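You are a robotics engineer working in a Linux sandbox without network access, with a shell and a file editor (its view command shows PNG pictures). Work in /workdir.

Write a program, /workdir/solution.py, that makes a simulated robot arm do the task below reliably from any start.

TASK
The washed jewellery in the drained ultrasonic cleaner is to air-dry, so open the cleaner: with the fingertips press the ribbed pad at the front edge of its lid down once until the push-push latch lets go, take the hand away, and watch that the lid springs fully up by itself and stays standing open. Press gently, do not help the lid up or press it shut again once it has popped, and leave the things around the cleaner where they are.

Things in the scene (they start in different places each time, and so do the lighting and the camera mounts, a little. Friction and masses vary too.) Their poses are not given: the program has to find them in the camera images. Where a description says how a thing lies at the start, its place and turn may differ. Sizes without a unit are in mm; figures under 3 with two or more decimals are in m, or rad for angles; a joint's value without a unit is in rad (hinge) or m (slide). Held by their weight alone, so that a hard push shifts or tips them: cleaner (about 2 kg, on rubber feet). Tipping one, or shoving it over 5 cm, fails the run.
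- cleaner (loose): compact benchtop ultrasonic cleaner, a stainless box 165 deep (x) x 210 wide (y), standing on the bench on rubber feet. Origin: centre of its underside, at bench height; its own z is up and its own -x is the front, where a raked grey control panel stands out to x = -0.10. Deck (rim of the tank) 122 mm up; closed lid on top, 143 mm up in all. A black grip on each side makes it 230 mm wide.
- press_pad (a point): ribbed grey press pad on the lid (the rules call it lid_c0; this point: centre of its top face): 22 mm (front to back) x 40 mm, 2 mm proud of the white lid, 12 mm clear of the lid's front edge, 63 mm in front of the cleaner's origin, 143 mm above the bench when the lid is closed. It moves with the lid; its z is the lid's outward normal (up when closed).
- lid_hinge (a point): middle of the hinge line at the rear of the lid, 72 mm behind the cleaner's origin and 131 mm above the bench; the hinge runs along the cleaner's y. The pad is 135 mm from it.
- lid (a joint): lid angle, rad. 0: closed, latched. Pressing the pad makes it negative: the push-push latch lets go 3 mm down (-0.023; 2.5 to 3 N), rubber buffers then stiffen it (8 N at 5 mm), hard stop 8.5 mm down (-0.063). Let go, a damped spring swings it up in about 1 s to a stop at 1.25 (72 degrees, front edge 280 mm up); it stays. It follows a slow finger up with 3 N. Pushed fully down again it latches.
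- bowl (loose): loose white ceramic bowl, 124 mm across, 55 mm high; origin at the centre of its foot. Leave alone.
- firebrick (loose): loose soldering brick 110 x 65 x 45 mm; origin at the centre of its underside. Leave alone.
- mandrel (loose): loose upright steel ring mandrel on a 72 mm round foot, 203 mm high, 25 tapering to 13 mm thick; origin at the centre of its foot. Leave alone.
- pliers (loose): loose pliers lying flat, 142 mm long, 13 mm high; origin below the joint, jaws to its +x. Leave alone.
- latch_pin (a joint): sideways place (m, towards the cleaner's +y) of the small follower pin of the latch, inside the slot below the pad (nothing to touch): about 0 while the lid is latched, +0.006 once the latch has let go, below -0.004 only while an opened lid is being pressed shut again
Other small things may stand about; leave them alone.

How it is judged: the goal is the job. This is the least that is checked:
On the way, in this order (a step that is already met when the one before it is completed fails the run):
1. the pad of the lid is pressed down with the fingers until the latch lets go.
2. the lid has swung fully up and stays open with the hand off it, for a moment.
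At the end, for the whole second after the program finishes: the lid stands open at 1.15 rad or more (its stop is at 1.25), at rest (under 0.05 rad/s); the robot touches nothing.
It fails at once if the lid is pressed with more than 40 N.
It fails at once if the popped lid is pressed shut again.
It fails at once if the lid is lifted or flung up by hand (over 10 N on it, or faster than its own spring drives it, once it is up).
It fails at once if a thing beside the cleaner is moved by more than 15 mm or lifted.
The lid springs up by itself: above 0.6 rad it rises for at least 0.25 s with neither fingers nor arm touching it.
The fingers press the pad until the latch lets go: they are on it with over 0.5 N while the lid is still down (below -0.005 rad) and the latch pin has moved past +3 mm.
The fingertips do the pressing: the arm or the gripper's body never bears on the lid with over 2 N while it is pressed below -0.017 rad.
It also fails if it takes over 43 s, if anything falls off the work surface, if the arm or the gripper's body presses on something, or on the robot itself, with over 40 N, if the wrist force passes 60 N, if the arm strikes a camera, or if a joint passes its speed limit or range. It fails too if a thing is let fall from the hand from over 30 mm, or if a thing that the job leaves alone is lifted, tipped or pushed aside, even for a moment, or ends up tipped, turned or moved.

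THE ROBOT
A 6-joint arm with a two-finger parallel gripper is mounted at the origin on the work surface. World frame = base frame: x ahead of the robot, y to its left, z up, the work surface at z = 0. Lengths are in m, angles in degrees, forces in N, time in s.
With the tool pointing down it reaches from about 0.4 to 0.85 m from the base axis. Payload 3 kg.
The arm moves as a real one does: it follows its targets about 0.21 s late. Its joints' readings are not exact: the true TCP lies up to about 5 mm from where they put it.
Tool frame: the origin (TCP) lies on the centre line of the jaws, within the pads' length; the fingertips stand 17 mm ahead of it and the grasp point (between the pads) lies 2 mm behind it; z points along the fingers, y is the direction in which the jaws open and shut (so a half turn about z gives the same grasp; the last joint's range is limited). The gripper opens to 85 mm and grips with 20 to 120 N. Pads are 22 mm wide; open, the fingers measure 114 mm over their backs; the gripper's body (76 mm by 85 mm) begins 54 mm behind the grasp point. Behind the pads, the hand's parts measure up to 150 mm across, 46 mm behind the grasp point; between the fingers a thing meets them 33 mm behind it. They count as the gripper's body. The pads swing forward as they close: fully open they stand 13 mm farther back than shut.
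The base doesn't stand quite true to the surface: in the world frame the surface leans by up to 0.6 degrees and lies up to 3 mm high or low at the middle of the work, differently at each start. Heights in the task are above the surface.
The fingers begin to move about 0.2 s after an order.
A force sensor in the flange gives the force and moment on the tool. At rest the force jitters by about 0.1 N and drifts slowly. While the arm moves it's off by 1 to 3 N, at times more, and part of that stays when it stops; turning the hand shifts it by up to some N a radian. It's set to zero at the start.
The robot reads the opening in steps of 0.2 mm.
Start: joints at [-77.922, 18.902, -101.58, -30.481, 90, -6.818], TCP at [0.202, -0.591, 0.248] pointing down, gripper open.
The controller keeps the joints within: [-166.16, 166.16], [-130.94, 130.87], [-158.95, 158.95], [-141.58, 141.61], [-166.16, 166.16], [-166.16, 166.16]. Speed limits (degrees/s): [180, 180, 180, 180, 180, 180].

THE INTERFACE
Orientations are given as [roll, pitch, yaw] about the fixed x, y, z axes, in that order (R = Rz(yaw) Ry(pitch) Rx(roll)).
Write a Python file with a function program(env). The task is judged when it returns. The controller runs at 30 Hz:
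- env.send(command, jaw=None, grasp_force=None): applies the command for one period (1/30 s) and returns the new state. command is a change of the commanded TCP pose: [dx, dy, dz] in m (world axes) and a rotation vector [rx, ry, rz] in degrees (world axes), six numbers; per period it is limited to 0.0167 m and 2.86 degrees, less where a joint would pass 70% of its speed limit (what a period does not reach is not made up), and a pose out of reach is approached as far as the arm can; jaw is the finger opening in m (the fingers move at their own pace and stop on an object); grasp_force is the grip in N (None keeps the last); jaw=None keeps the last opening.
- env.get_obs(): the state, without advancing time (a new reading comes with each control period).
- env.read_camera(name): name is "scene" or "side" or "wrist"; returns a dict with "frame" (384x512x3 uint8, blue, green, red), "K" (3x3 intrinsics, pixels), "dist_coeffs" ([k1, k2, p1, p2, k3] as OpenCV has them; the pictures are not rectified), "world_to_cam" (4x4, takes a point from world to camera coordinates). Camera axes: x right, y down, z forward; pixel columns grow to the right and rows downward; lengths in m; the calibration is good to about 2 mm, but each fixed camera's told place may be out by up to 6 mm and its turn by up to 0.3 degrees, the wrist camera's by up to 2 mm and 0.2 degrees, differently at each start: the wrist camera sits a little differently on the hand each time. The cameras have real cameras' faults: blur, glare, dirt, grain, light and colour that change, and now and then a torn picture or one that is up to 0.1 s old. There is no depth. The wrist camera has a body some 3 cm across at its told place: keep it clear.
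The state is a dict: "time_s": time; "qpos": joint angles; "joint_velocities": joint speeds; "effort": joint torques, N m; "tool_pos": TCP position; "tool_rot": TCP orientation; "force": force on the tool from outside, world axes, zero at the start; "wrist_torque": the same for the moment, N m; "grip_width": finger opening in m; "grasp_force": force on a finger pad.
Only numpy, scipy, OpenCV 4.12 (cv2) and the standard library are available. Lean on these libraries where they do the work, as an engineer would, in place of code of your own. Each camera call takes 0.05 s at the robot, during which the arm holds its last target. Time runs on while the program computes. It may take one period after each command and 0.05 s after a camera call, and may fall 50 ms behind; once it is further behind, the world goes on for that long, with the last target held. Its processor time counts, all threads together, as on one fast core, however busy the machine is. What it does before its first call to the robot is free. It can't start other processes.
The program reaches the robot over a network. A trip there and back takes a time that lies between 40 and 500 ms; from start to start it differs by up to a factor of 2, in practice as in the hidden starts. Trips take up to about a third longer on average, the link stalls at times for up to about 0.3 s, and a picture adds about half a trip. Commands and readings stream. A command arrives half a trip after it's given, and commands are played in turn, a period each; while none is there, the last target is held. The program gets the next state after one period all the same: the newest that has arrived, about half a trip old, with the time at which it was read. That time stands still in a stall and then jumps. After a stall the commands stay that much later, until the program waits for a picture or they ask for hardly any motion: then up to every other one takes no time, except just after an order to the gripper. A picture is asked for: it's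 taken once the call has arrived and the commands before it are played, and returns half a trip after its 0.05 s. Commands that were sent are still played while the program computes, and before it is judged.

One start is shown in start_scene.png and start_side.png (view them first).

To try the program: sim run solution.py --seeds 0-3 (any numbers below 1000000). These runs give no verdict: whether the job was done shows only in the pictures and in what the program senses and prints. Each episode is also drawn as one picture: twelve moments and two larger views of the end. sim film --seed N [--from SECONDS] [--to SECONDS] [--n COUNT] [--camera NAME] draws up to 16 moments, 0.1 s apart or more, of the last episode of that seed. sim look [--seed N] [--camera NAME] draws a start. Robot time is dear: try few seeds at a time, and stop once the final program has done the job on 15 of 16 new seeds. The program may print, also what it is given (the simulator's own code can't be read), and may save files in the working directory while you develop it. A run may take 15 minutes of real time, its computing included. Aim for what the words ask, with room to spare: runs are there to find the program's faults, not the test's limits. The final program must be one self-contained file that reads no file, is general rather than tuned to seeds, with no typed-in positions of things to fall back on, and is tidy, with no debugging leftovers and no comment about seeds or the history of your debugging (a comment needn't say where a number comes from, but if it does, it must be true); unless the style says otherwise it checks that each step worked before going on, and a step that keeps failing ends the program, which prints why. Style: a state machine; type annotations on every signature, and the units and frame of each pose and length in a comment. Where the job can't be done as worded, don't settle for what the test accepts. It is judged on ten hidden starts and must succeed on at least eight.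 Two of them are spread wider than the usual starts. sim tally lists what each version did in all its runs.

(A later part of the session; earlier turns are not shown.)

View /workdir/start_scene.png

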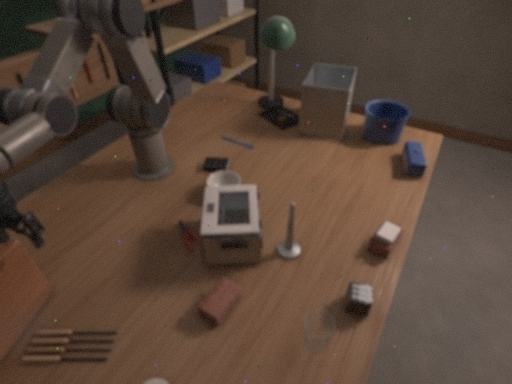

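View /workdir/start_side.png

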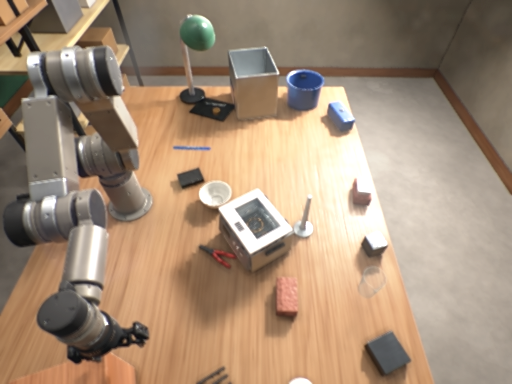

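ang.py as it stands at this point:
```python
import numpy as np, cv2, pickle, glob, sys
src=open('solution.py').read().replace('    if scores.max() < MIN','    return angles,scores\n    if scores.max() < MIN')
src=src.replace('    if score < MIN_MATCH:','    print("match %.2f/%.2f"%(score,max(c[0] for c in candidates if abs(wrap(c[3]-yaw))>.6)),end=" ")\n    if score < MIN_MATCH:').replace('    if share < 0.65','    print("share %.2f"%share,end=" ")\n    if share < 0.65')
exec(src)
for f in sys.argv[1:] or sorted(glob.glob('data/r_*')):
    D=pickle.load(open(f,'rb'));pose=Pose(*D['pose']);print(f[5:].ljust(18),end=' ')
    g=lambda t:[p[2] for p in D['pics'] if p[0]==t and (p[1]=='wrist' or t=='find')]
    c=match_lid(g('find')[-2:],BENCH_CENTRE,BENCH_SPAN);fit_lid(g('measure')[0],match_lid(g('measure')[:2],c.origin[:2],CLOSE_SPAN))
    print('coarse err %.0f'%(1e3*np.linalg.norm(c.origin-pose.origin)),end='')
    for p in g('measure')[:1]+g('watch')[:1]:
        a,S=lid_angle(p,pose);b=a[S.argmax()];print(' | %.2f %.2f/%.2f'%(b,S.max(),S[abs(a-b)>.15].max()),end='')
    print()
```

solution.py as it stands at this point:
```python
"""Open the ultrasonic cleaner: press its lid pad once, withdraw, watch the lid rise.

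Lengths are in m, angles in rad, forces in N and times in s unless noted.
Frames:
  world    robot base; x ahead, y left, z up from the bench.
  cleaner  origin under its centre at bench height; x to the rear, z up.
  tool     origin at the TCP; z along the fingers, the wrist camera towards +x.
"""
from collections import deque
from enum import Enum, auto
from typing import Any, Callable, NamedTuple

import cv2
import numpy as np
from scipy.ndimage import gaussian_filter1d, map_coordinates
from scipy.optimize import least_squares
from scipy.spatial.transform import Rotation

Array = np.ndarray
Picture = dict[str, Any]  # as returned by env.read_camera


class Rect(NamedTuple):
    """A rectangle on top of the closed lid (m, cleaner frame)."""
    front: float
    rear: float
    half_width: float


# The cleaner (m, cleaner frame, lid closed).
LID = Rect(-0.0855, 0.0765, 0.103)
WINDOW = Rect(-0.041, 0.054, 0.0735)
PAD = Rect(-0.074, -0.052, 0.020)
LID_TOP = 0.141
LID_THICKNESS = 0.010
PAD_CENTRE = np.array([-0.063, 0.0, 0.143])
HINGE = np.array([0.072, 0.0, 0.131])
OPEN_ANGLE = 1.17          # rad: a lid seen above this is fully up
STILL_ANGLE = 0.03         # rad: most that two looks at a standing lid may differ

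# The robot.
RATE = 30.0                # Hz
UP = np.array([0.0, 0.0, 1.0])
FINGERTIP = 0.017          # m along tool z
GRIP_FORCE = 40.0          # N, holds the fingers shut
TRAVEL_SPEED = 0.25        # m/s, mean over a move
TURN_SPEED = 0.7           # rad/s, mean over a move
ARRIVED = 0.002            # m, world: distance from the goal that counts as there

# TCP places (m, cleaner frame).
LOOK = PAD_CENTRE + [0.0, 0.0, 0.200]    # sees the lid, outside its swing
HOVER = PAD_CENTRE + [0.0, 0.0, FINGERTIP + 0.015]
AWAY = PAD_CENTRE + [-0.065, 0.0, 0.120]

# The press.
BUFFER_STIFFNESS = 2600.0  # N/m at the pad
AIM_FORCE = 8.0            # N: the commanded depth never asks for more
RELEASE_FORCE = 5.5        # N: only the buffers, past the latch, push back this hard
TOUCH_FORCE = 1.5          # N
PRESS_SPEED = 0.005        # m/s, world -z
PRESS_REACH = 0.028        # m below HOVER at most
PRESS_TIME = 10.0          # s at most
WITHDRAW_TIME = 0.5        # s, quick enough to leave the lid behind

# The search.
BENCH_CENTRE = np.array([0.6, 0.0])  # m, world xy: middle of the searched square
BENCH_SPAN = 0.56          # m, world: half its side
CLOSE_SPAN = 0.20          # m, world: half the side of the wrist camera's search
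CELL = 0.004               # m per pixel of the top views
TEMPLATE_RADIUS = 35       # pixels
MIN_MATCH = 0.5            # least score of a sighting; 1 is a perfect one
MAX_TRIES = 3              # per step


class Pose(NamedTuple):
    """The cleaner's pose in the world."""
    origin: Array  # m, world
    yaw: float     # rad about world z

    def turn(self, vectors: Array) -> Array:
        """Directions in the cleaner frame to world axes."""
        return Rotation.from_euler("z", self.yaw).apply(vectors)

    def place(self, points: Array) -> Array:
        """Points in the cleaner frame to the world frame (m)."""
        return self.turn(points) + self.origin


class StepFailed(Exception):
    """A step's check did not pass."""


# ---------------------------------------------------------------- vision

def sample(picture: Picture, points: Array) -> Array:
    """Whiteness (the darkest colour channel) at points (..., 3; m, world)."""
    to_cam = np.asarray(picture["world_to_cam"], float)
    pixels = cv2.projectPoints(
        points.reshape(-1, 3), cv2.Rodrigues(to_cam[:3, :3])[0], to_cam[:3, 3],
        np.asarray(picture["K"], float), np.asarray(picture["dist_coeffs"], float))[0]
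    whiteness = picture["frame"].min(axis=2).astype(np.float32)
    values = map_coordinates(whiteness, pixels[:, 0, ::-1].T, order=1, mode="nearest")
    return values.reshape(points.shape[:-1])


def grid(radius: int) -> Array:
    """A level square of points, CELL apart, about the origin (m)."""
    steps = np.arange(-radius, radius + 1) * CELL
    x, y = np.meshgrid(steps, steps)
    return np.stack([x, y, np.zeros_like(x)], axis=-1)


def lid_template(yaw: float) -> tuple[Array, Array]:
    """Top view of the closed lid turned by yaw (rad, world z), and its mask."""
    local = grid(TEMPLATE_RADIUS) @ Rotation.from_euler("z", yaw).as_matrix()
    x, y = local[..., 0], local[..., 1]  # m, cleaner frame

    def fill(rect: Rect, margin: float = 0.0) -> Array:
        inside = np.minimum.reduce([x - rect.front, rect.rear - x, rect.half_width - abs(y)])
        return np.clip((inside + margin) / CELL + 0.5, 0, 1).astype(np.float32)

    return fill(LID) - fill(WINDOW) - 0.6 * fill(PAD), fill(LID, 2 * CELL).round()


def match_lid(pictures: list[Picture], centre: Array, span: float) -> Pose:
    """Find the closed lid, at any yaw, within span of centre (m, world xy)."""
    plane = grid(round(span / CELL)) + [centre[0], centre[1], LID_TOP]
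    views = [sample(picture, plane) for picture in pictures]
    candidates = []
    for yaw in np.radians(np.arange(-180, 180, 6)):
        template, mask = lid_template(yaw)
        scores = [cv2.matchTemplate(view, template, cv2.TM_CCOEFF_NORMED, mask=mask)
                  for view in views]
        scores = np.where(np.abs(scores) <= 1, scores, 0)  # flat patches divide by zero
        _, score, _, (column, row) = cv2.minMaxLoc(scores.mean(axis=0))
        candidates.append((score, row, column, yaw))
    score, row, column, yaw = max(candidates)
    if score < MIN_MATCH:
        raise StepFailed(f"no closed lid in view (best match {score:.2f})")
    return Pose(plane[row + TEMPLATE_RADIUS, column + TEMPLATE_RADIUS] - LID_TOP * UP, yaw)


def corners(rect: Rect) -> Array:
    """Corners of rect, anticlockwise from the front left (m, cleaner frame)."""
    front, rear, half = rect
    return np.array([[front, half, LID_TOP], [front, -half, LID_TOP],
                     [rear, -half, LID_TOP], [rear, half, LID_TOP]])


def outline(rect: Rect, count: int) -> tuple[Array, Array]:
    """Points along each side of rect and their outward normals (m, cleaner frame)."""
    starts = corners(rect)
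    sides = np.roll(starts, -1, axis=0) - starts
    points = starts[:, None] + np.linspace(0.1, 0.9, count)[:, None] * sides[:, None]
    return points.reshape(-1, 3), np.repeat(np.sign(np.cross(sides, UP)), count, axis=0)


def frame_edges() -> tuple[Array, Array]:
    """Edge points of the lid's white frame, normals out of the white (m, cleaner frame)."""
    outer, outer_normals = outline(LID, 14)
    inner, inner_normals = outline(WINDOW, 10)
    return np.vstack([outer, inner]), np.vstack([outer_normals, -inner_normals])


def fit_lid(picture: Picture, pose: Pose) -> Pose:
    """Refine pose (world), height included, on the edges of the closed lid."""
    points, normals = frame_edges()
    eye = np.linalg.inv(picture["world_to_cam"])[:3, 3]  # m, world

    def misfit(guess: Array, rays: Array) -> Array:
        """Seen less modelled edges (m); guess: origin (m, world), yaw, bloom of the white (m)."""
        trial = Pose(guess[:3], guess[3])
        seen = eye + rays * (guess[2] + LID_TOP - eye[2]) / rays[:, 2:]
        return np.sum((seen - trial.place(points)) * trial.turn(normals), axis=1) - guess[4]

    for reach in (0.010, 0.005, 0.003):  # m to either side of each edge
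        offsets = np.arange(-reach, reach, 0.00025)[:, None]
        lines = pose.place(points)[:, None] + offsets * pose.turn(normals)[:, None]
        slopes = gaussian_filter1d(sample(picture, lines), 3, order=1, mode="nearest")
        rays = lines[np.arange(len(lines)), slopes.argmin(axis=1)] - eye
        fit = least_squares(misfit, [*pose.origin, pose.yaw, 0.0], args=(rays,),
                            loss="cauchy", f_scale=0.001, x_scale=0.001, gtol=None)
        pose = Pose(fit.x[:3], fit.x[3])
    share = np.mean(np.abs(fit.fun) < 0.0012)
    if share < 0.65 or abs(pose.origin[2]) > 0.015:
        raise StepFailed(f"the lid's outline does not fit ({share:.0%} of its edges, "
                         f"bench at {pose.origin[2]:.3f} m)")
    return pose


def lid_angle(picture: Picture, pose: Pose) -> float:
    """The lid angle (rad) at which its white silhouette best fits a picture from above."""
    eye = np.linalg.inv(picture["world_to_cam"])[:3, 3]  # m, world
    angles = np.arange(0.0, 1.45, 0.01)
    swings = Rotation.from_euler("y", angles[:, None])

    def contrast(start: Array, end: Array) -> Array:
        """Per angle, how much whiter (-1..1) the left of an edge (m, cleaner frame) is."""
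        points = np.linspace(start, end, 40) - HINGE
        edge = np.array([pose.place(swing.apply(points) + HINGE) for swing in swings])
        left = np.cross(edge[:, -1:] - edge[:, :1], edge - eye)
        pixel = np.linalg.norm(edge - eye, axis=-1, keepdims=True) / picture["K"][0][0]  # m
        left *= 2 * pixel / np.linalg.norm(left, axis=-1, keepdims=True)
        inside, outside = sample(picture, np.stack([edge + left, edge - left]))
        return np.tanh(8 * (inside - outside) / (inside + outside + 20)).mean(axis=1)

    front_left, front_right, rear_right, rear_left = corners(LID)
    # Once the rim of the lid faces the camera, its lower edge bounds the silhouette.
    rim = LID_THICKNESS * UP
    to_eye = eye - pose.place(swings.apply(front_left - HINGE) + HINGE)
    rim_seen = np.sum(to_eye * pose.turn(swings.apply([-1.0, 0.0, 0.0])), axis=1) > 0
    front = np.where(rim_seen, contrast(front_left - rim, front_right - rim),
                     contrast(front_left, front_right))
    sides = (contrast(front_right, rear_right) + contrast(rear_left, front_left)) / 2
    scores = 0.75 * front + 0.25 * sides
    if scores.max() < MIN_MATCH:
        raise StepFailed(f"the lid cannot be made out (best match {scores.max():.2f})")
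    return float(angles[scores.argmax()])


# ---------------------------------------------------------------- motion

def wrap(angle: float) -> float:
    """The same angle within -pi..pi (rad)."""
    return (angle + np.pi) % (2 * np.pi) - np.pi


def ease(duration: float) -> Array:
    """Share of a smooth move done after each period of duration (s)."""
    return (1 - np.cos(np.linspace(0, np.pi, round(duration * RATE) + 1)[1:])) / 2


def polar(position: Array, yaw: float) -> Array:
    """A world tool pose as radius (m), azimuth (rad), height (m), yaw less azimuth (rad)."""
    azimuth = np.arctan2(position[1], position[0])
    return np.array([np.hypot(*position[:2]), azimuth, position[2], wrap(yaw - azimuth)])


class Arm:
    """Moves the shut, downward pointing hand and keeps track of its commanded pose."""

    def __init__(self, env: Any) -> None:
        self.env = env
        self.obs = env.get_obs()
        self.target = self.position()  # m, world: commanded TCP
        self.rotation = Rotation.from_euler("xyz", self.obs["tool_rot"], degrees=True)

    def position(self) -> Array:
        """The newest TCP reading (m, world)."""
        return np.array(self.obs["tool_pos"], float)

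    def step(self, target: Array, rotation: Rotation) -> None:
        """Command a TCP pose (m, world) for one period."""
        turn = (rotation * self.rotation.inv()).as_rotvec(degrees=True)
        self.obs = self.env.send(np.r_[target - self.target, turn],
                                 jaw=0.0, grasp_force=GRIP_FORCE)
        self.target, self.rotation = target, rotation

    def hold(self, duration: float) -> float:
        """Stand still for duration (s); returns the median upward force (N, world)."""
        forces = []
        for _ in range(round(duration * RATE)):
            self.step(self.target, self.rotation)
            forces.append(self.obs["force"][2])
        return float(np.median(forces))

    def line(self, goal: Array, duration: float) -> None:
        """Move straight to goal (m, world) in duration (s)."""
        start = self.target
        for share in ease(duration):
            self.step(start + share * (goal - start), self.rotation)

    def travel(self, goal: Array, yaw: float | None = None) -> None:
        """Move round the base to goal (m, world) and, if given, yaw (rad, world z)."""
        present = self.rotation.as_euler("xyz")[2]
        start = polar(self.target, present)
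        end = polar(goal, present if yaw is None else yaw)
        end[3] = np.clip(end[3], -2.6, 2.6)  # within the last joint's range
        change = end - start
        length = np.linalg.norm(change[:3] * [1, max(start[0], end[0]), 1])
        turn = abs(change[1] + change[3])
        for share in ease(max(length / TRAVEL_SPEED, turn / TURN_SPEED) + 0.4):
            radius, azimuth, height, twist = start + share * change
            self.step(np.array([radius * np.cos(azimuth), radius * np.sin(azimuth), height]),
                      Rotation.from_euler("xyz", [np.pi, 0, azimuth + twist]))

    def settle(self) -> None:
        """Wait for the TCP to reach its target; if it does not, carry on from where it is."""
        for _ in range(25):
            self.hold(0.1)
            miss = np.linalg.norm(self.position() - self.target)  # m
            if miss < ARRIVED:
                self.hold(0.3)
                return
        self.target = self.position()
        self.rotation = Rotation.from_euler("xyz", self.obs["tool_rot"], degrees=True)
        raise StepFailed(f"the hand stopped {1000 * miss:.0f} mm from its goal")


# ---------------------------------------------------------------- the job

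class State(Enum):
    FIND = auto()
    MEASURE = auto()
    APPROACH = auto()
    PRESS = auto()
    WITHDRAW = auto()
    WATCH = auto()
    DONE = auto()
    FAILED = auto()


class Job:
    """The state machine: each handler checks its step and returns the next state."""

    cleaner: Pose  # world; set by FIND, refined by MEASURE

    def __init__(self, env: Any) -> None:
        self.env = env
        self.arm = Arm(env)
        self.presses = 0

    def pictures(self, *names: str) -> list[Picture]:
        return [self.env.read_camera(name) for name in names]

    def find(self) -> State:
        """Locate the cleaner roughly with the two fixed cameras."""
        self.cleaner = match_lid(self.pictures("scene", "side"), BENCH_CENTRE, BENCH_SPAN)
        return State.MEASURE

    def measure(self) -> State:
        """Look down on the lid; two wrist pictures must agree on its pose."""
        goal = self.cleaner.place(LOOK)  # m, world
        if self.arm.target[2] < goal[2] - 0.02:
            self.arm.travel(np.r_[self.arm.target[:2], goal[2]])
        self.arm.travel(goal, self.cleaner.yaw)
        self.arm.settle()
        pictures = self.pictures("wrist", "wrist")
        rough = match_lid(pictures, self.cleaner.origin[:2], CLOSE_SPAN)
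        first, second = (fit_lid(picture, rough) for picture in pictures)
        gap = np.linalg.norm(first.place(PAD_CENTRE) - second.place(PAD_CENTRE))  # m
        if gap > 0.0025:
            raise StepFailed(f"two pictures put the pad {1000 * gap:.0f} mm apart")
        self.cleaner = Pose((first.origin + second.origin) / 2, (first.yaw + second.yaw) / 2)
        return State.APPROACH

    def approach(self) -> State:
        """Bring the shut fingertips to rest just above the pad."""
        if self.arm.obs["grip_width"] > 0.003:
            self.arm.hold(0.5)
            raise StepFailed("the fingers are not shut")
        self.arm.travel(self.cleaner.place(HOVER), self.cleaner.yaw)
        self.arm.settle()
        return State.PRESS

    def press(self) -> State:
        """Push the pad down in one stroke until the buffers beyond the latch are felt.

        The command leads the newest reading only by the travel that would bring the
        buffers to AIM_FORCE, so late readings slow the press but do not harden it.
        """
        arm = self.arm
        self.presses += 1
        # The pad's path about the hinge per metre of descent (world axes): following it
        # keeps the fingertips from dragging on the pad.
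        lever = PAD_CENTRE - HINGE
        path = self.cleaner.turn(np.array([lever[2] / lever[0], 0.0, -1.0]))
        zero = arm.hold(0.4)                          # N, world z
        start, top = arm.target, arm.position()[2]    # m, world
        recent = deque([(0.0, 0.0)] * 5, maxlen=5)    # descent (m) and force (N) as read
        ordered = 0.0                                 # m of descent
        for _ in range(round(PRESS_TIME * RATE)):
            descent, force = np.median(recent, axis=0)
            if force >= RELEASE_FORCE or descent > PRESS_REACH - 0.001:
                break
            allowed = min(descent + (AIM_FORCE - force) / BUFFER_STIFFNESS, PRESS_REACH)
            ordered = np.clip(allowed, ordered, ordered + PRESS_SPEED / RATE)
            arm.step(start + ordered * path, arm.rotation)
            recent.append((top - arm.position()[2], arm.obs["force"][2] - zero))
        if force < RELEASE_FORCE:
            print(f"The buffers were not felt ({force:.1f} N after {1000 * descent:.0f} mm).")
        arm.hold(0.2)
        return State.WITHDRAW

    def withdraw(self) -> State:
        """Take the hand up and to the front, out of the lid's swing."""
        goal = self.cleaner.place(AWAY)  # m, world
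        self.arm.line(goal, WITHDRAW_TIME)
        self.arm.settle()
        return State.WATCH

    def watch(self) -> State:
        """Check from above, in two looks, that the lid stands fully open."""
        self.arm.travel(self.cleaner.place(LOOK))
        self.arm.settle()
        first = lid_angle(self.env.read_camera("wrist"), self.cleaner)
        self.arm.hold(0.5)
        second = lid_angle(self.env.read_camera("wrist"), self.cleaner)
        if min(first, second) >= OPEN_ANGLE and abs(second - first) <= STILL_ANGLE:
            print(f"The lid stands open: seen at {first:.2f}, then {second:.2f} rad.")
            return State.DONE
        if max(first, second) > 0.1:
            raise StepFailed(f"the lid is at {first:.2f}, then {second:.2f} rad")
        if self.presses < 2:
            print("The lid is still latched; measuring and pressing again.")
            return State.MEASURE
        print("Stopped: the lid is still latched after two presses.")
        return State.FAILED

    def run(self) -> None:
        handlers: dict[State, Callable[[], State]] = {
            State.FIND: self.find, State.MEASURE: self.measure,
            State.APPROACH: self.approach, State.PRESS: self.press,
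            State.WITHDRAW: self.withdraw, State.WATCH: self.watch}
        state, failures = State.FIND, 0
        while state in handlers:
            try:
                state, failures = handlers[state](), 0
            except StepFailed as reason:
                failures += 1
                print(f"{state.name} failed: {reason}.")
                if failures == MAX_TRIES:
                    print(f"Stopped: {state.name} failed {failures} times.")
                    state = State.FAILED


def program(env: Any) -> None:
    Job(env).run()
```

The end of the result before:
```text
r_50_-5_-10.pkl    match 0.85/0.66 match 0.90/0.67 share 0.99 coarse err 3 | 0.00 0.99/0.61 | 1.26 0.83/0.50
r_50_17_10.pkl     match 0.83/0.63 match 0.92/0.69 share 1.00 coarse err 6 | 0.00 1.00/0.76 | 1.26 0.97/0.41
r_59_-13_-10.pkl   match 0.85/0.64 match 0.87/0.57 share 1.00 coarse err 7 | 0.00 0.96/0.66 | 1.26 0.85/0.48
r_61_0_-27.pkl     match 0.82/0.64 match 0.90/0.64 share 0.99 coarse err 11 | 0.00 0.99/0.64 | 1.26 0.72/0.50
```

```bash
cd /workdir; cat solution.py hook.py > dev.py; cp dev.py dev2.py; cat >> dev2.py <<'E'
_p=Job.press
def weak(self):
    global PRESS_REACH
    PRESS_REACH=0.011 if self.presses==0 else 0.028
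    return _p(self)
Job.press=weak
E
sim run dev2.py --seeds 6; sim run dev.py --seeds 7-9; python3 ang.py
```

```text
seed 6: ran (30.64 s, 1.34 s of it while the program computed)
  peaks (forces smoothed over 0.04 s; joint_speed as a share of its limit): {'wrist_N': 9.62, 'joint_speed': 0.38}
  printed:
    The buffers were not felt (0.3 N after 10 mm).
    The lid is still latched; measuring and pressing again.
    The lid stands open: seen at 1.27, then 1.26 rad.
    [('find', 0.0), ('measure', 1.3), ('approach', 7.1), ('press', 9.1), ('withdraw', 12.2), ('watch', 13.8), ('measure', 16.6), ('approach', 18.2), ('press', 20.1), ('withdraw', 25.0), ('watch', 26.5)] [558.8  -5.7   3.6] -0.4
    contact above pad 19.6 depth 5.9 peak [-1.8 -1.6  9.5] drift 0.3 max fz after lift 0.9
seed 6 drawn, picture: /workdir/pics/film_11_6.png
1 run
seed 7: ran (20.32 s, 1.18 s of it while the program computed)
  peaks (forces smoothed over 0.04 s; joint_speed as a share of its limit): {'wrist_N': 9.55, 'joint_speed': 0.26}
  printed:
    The lid stands open: seen at 1.26, then 1.26 rad.
    [('find', 0.0), ('measure', 1.3), ('approach', 8.0), ('press', 10.0), ('withdraw', 14.9), ('watch', 16.4)] [571.3 172.3   4.2] -29.6
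    contact above pad 20.1 depth 5.7 peak [ 1.  -4.   8.2] drift 0.2 max fz after lift 0.8
seed 8: ran (19.59 s, 1.22 s of it while the program computed)
  peaks (forces smoothed over 0.04 s; joint_speed as a share of its limit): {'wrist_N': 8.81, 'joint_speed': 0.49}
  printed:
    The lid stands open: seen at 1.26, then 1.26 rad.
    [('find', 0.0), ('measure', 1.3), ('approach', 7.7), ('press', 9.6), ('withdraw', 14.2), ('watch', 15.7)] [481.7  90.5  -0.3] -7.4
    contact above pad 20.8 depth 5.6 peak [-2.6 -2.2  8.4] drift 0.4 max fz after lift 0.8
seed 9: ran (18.58 s, 1.09 s of it while the program computed)
  peaks (forces smoothed over 0.04 s; joint_speed as a share of its limit): {'wrist_N': 9.54, 'joint_speed': 0.24}
  printed:
    The lid stands open: seen at 1.27, then 1.27 rad.
    [('find', 0.0), ('measure', 1.3), ('approach', 6.5), ('press', 8.6), ('withdraw', 13.0), ('watch', 14.5)] [652.2 -77.1  -1.1] 37.9
    contact above pad 20.9 depth 5.5 peak [-0.9  2.4  8.3] drift 0.4 max fz after lift 0.4
seed 7 drawn, picture: /workdir/pics/film_14_7.png
seed 8 drawn, picture: /workdir/pics/film_14_8.png
seed 9 drawn, picture: /workdir/pics/film_14_9.png
3 run
r_48_9_-7.pkl      match 0.68/0.55 match 0.91/0.65 share 1.00 coarse err 7 | 0.00 0.99/0.67 | 1.26 0.77/0.59
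r_50_-5_-10.pkl    match 0.85/0.66 match 0.90/0.67 share 0.99 coarse err 3 | 0.00 0.99/0.61 | 1.26 0.83/0.50
r_50_17_10.pkl     match 0.83/0.63 match 0.92/0.69 share 1.00 coarse err 6 | 0.00 1.00/0.76 | 1.26 0.97/0.41
r_56_-1_-0.pkl     match 0.87/0.60 match 0.90/0.60 share 1.00 coarse err 11 | 0.00 0.93/0.63 | 0.00 0.92/0.61
r_57_17_-30.pkl    match 0.79/0.62 match 0.95/0.68 share 1.00 coarse err 11 | 0.00 0.98/0.69 | 1.26 0.78/0.46
r_59_-13_-10.pkl   match 0.85/0.64 match 0.87/0.57 share 1.00 coarse err 7 | 0.00 0.96/0.66 | 1.26 0.85/0.48
r_61_0_-27.pkl     match 0.82/0.64 match 0.90/0.64 share 0.99 coarse err 11 | 0.00 0.99/0.64 | 1.26 0.72/0.50
r_65_-8_38.pkl     match 0.85/0.74 match 0.92/0.59 share 0.97 coarse err 10 | 0.00 0.95/0.62 | 1.27 0.84/0.50
```

```bash
cd /workdir; a=$(sim film --seed 8 --from 14.3 --to 15.8 --n 16 --camera wrist | grep -o '/workdir.*png'); cp $a w.png; b=$(sim film --seed 8 --from 14.3 --to 15.8 --n 16 --camera side | grep -o '/workdir.*png'); cp $b s.png
```

View /workdir/w.png

View /workdir/s.png

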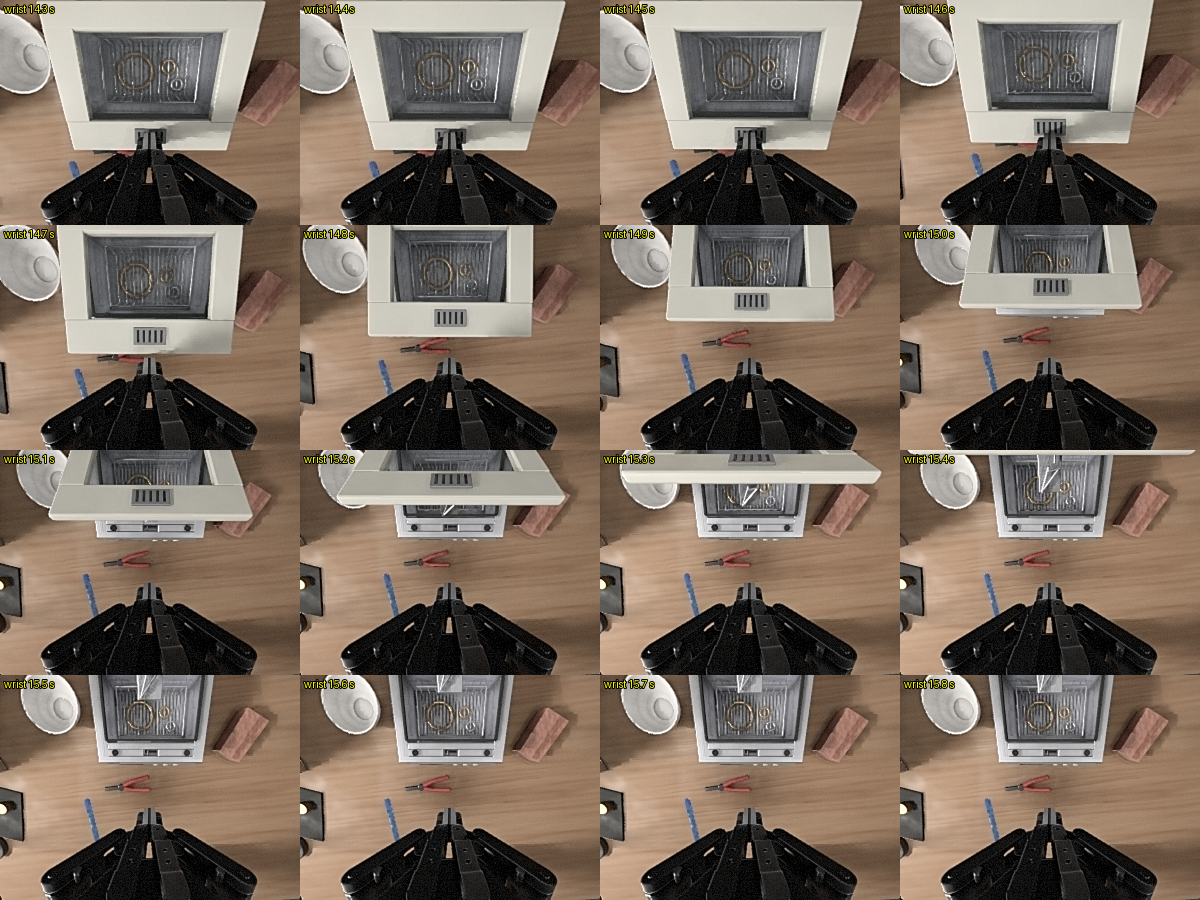

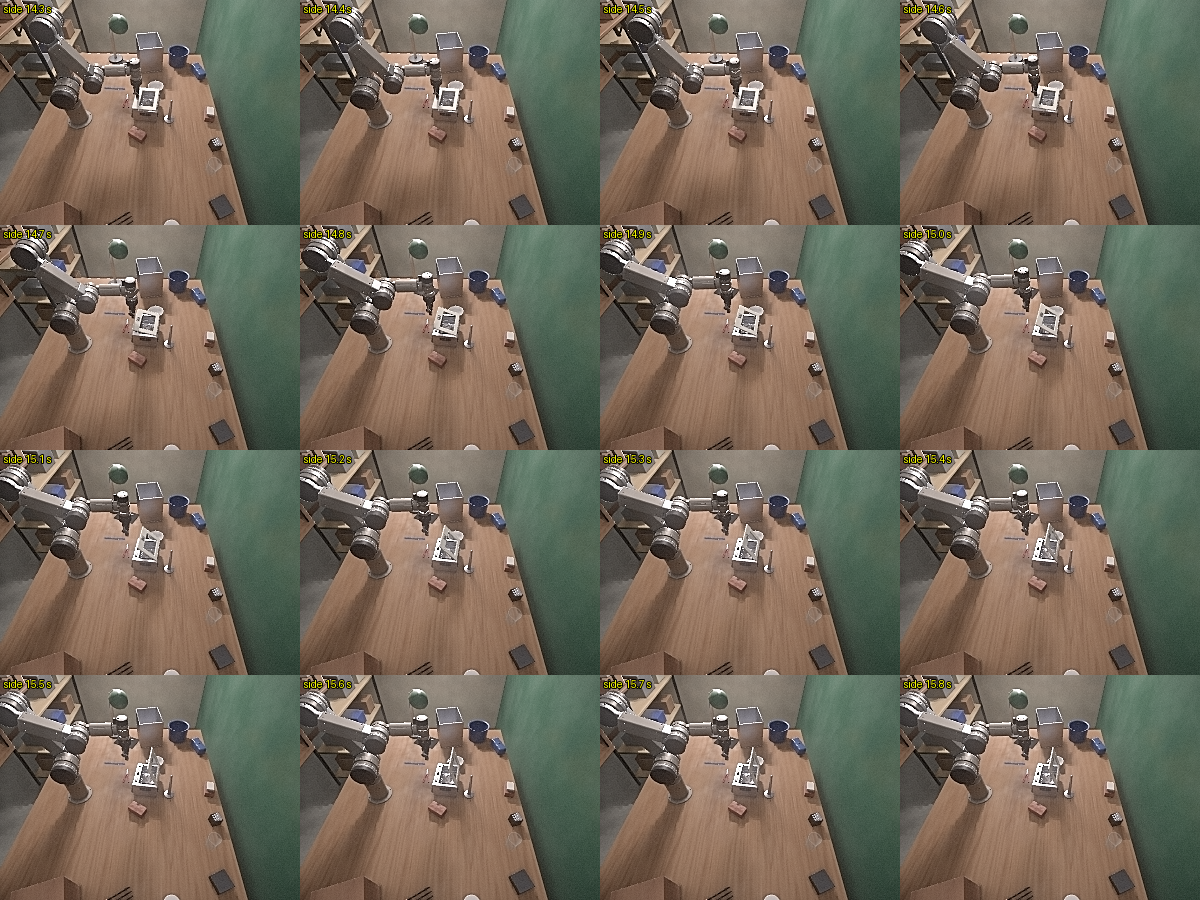

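```bash
cd /workdir; python3 - <<'E'
s=open('solution.py').read()
s=s.replace('''        first, second = (fit_lid''','''        if abs(wrap(rough.yaw - self.cleaner.yaw)) > 0.5:
            self.cleaner = rough
            raise StepFailed("the cleaner faces another way than it seemed from afar")
        first, second = (fit_lid''')
s=s.replace("# N: the commanded depth never asks for more","# N: the push that the commanded depth aims at")
open('solution.py','w').write(s)
E
sim run solution.py --seeds 100-107
```

```text
seed 100: ran (20.29 s, 1.08 s of it while the program computed)
  peaks (forces smoothed over 0.04 s; joint_speed as a share of its limit): {'wrist_N': 8.72, 'joint_speed': 0.37}
  printed:
    The lid stands open: seen at 1.26, then 1.26 rad.
seed 101: ran (19.78 s, 0.95 s of it while the program computed)
  peaks (forces smoothed over 0.04 s; joint_speed as a share of its limit): {'wrist_N': 9.01, 'joint_speed': 0.31}
  printed:
    The lid stands open: seen at 1.26, then 1.26 rad.
seed 102: ran (18.92 s, 1.12 s of it while the program computed)
  peaks (forces smoothed over 0.04 s; joint_speed as a share of its limit): {'wrist_N': 9.29, 'joint_speed': 0.45}
  printed:
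    The lid stands open: seen at 1.26, then 1.26 rad.
seed 103: ran (17.91 s, 1.12 s of it while the program computed)
  peaks (forces smoothed over 0.04 s; joint_speed as a share of its limit): {'wrist_N': 9.11, 'joint_speed': 0.39}
  printed:
    The lid stands open: seen at 1.26, then 1.26 rad.
seed 104: ran (20.1 s, 1.28 s of it while the program computed)
  peaks (forces smoothed over 0.04 s; joint_speed as a share of its limit): {'wrist_N': 8.35, 'joint_speed': 0.4}
  printed:
    The lid stands open: seen at 1.27, then 1.27 rad.
seed 105: ran (21.07 s, 1.37 s of it while the program computed)
  peaks (forces smoothed over 0.04 s; joint_speed as a share of its limit): {'wrist_N': 10.67, 'joint_speed': 0.34}
  printed:
    The lid stands open: seen at 1.26, then 1.26 rad.
seed 106: ran (18.02 s, 1.39 s of it while the program computed)
  peaks (forces smoothed over 0.04 s; joint_speed as a share of its limit): {'wrist_N': 8.28, 'joint_speed': 0.33}
  printed:
    The lid stands open: seen at 1.26, then 1.26 rad.
seed 107: ran (19.09 s, 1.39 s of it while the program computed)
  peaks (forces smoothed over 0.04 s; joint_speed as a share of its limit): {'wrist_N': 8.12, 'joint_speed': 0.41}
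  printed:
    The lid stands open: seen at 1.27, then 1.27 rad.
seed 100 drawn, picture: /workdir/pics/film_22_100.png
seed 101 drawn, picture: /workdir/pics/film_22_101.png
seed 102 drawn, picture: /workdir/pics/film_22_102.png
seed 103 drawn, picture: /workdir/pics/film_22_103.png
seed 104 drawn, picture: /workdir/pics/film_22_104.png
seed 105 drawn, picture: /workdir/pics/film_22_105.png
seed 106 drawn, picture: /workdir/pics/film_22_106.png
seed 107 drawn, picture: /workdir/pics/film_22_107.png
8 run
```

```bash
cd /workdir; sim run solution.py --seeds 108-115 | grep -v drawn; python3 -c "
import cv2,glob,numpy as np
T=[]
for s in range(100,116):
    im=cv2.imread(glob.glob(f'pics/film_*_{s}.png')[0])
    c=lambda y,x:cv2.resize(im[y+50:y+210,x+90:x+270],(250,200))
    T.append(np.vstack([np.hstack([c(0,0),c(450,900)]),cv2.resize(im[675:945,:600],(500,225))]))
cv2.imwrite('m.png',np.vstack([np.hstack(T[i:i+4]) for i in range(0,16,4)]))"; sim tally
```

View /workdir/m.png

```text
seed 108: ran (19.92 s, 1.32 s of it while the program computed)
  peaks (forces smoothed over 0.04 s; joint_speed as a share of its limit): {'wrist_N': 8.27, 'joint_speed': 0.29}
  printed:
    The lid stands open: seen at 1.26, then 1.26 rad.
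seed 109: ran (20.73 s, 1.27 s of it while the program computed)
  peaks (forces smoothed over 0.04 s; joint_speed as a share of its limit): {'wrist_N': 9.39, 'joint_speed': 0.23}
  printed:
    The lid stands open: seen at 1.25, then 1.25 rad.
seed 110: ran (21.24 s, 1.59 s of it while the program computed)
  peaks (forces smoothed over 0.04 s; joint_speed as a share of its limit): {'wrist_N': 8.52, 'joint_speed': 0.31}
  printed:
    The lid stands open: seen at 1.25, then 1.25 rad.
seed 111: ran (19.38 s, 1.52 s of it while the program computed)
  peaks (forces smoothed over 0.04 s; joint_speed as a share of its limit): {'wrist_N': 8.69, 'joint_speed': 0.41}
  printed:
    The lid stands open: seen at 1.27, then 1.27 rad.
seed 112: ran (19.51 s, 1.23 s of it while the program computed)
  peaks (forces smoothed over 0.04 s; joint_speed as a share of its limit): {'wrist_N': 9.44, 'joint_speed': 0.29}
  printed:
    The lid stands open: seen at 1.26, then 1.26 rad.
seed 113: ran (18.56 s, 1.24 s of it while the program computed)
  peaks (forces smoothed over 0.04 s; joint_speed as a share of its limit): {'wrist_N': 8.8, 'joint_speed': 0.32}
  printed:
    The lid stands open: seen at 1.27, then 1.27 rad.
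seed 114: ran (18.09 s, 1.36 s of it while the program computed)
  peaks (forces smoothed over 0.04 s; joint_speed as a share of its limit): {'wrist_N': 8.61, 'joint_speed': 0.41}
  printed:
    The lid stands open: seen at 1.26, then 1.26 rad.
seed 115: ran (20.14 s, 1.37 s of it while the program computed)
  peaks (forces smoothed over 0.04 s; joint_speed as a share of its limit): {'wrist_N': 8.84, 'joint_speed': 0.36}
  printed:
    The lid stands open: seen at 1.26, then 1.26 rad.
8 run
version 1, probe.py: 4 runs, on seeds 0-3; peak wrist force 0 N, highest fall 0 mm, largest shift of a thing to be left alone 0 mm
version 2, probe2.py: 2 runs, on seeds 0-1; peak wrist force 10 N, highest fall 0 mm, largest shift of a thing to be left alone 0 mm
version 3, dev.py: 4 runs, on seeds 2-5; peak wrist force 9 N, highest fall 0 mm, largest shift of a thing to be left alone 0 mm
version 4, dev2.py: 1 runs, on seeds 6; peak wrist force 10 N, highest fall 0 mm, largest shift of a thing to be left alone 0 mm
version 5, dev.py: 3 runs, on seeds 7-9; peak wrist force 10 N, highest fall 0 mm, largest shift of a thing to be left alone 0 mm
version 6, solution.py as it stands: 16 runs, on seeds 100-115; peak wrist force 11 N, highest fall 0 mm, largest shift of a thing to be left alone 0 mm
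```

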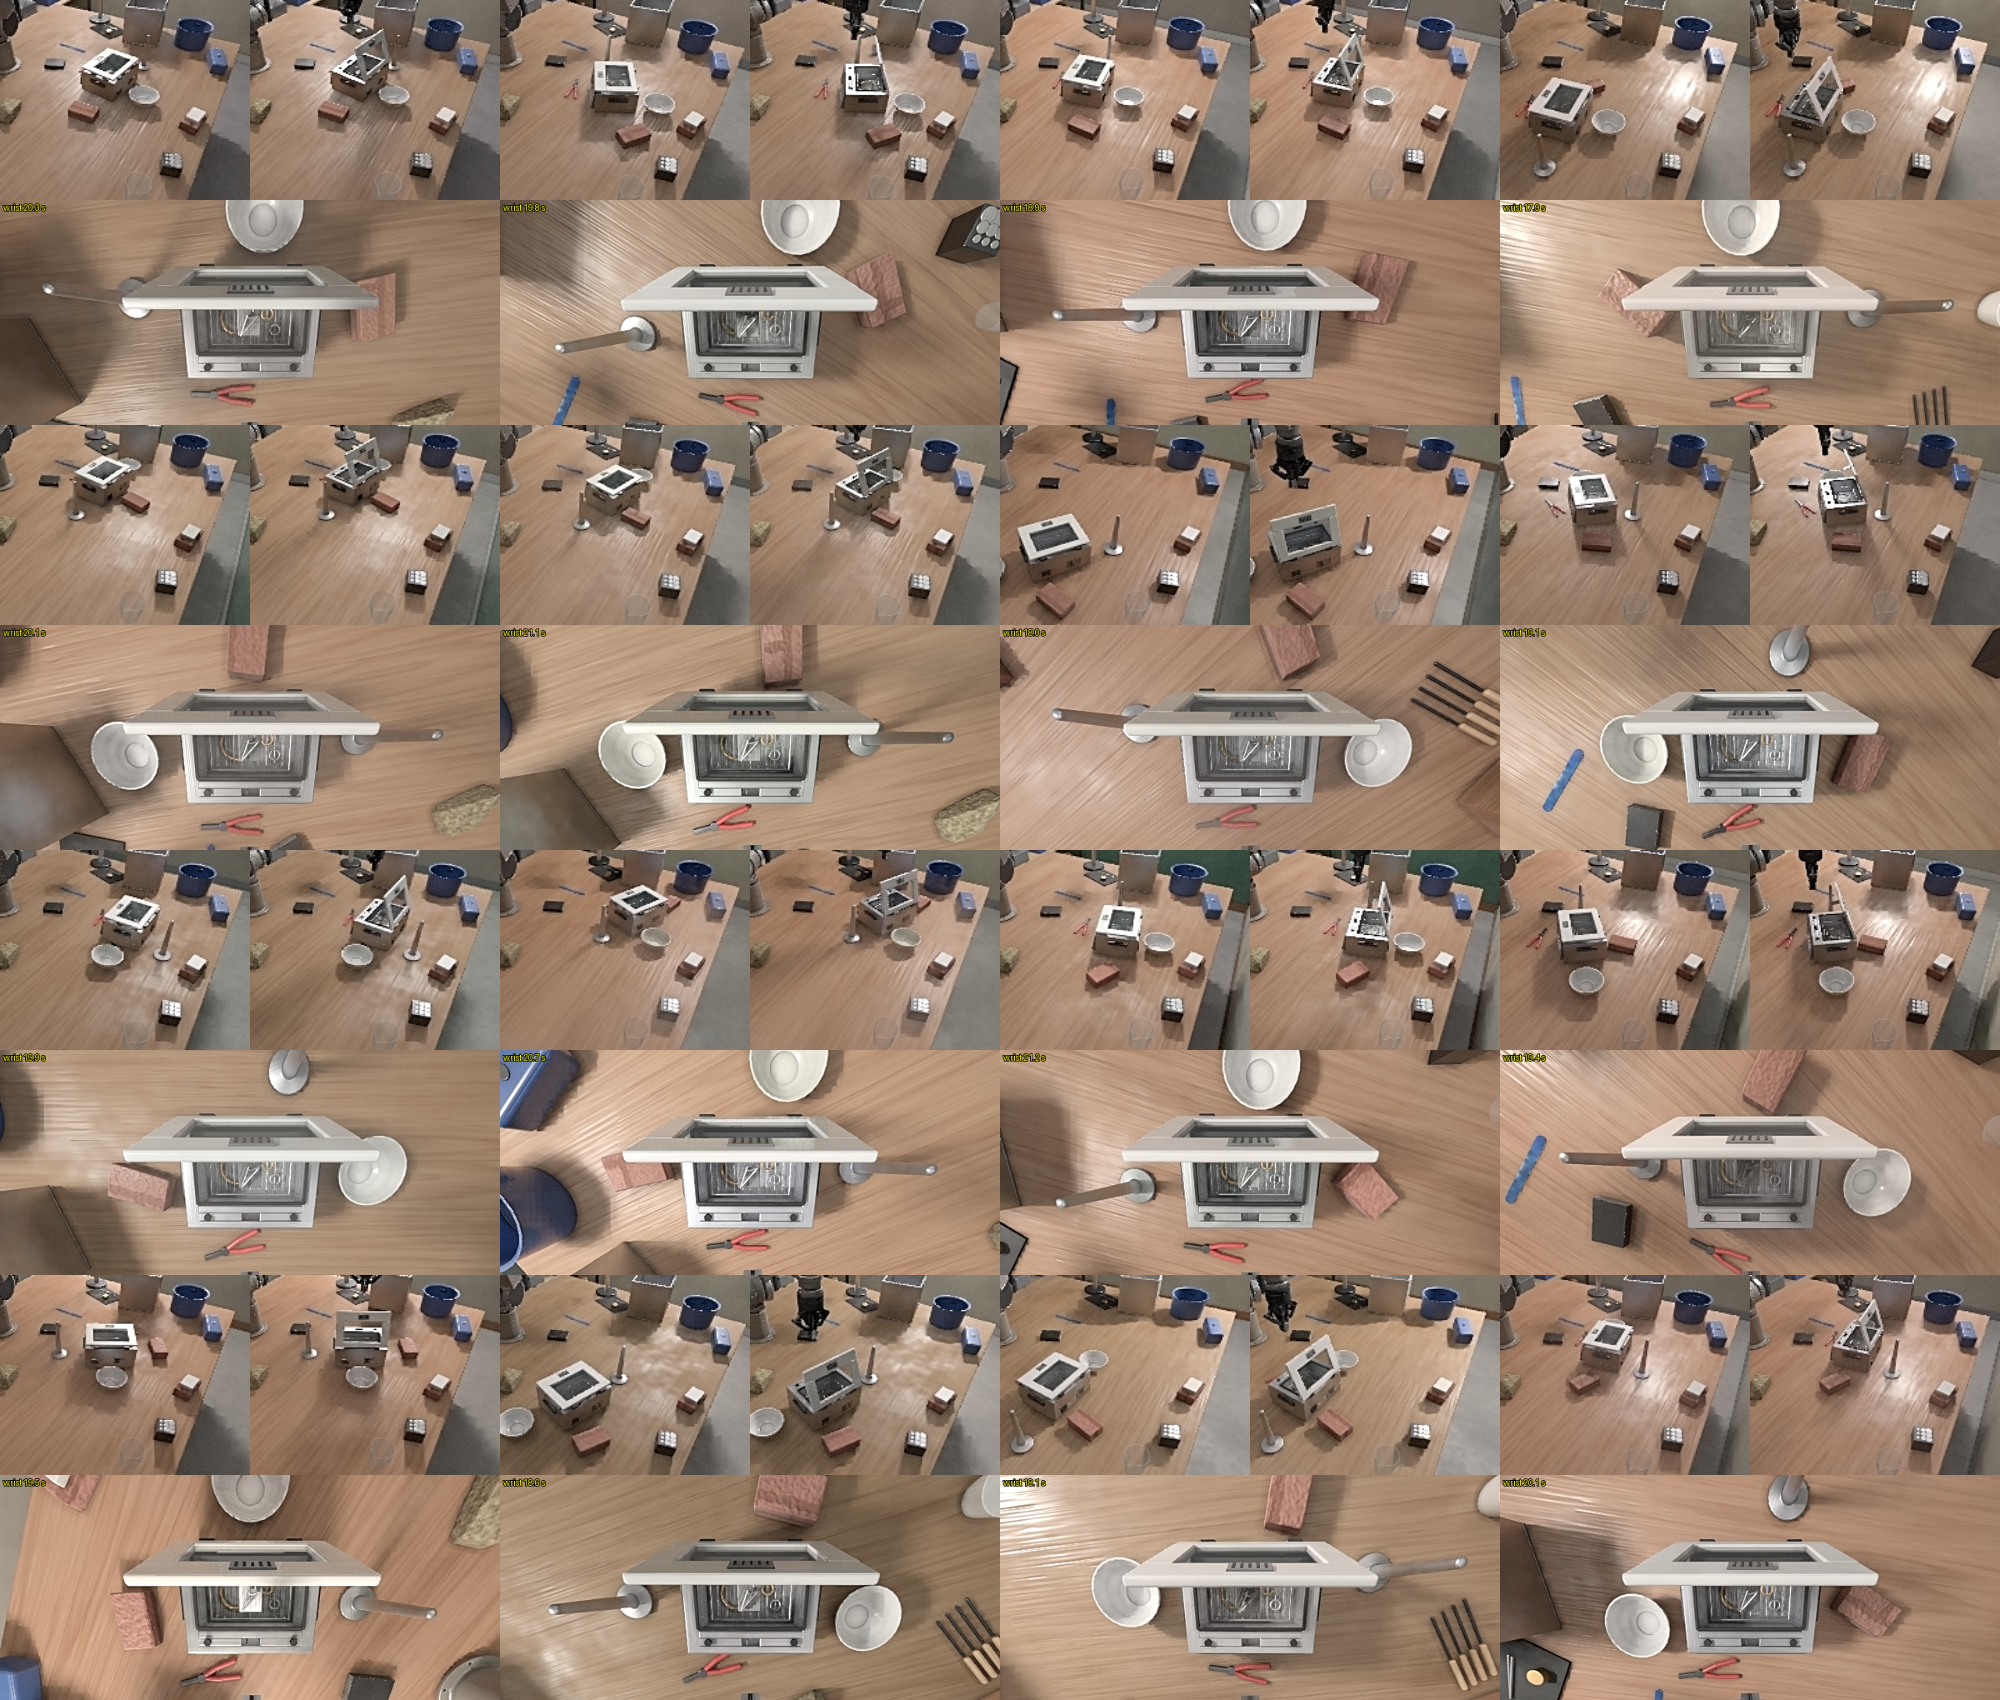

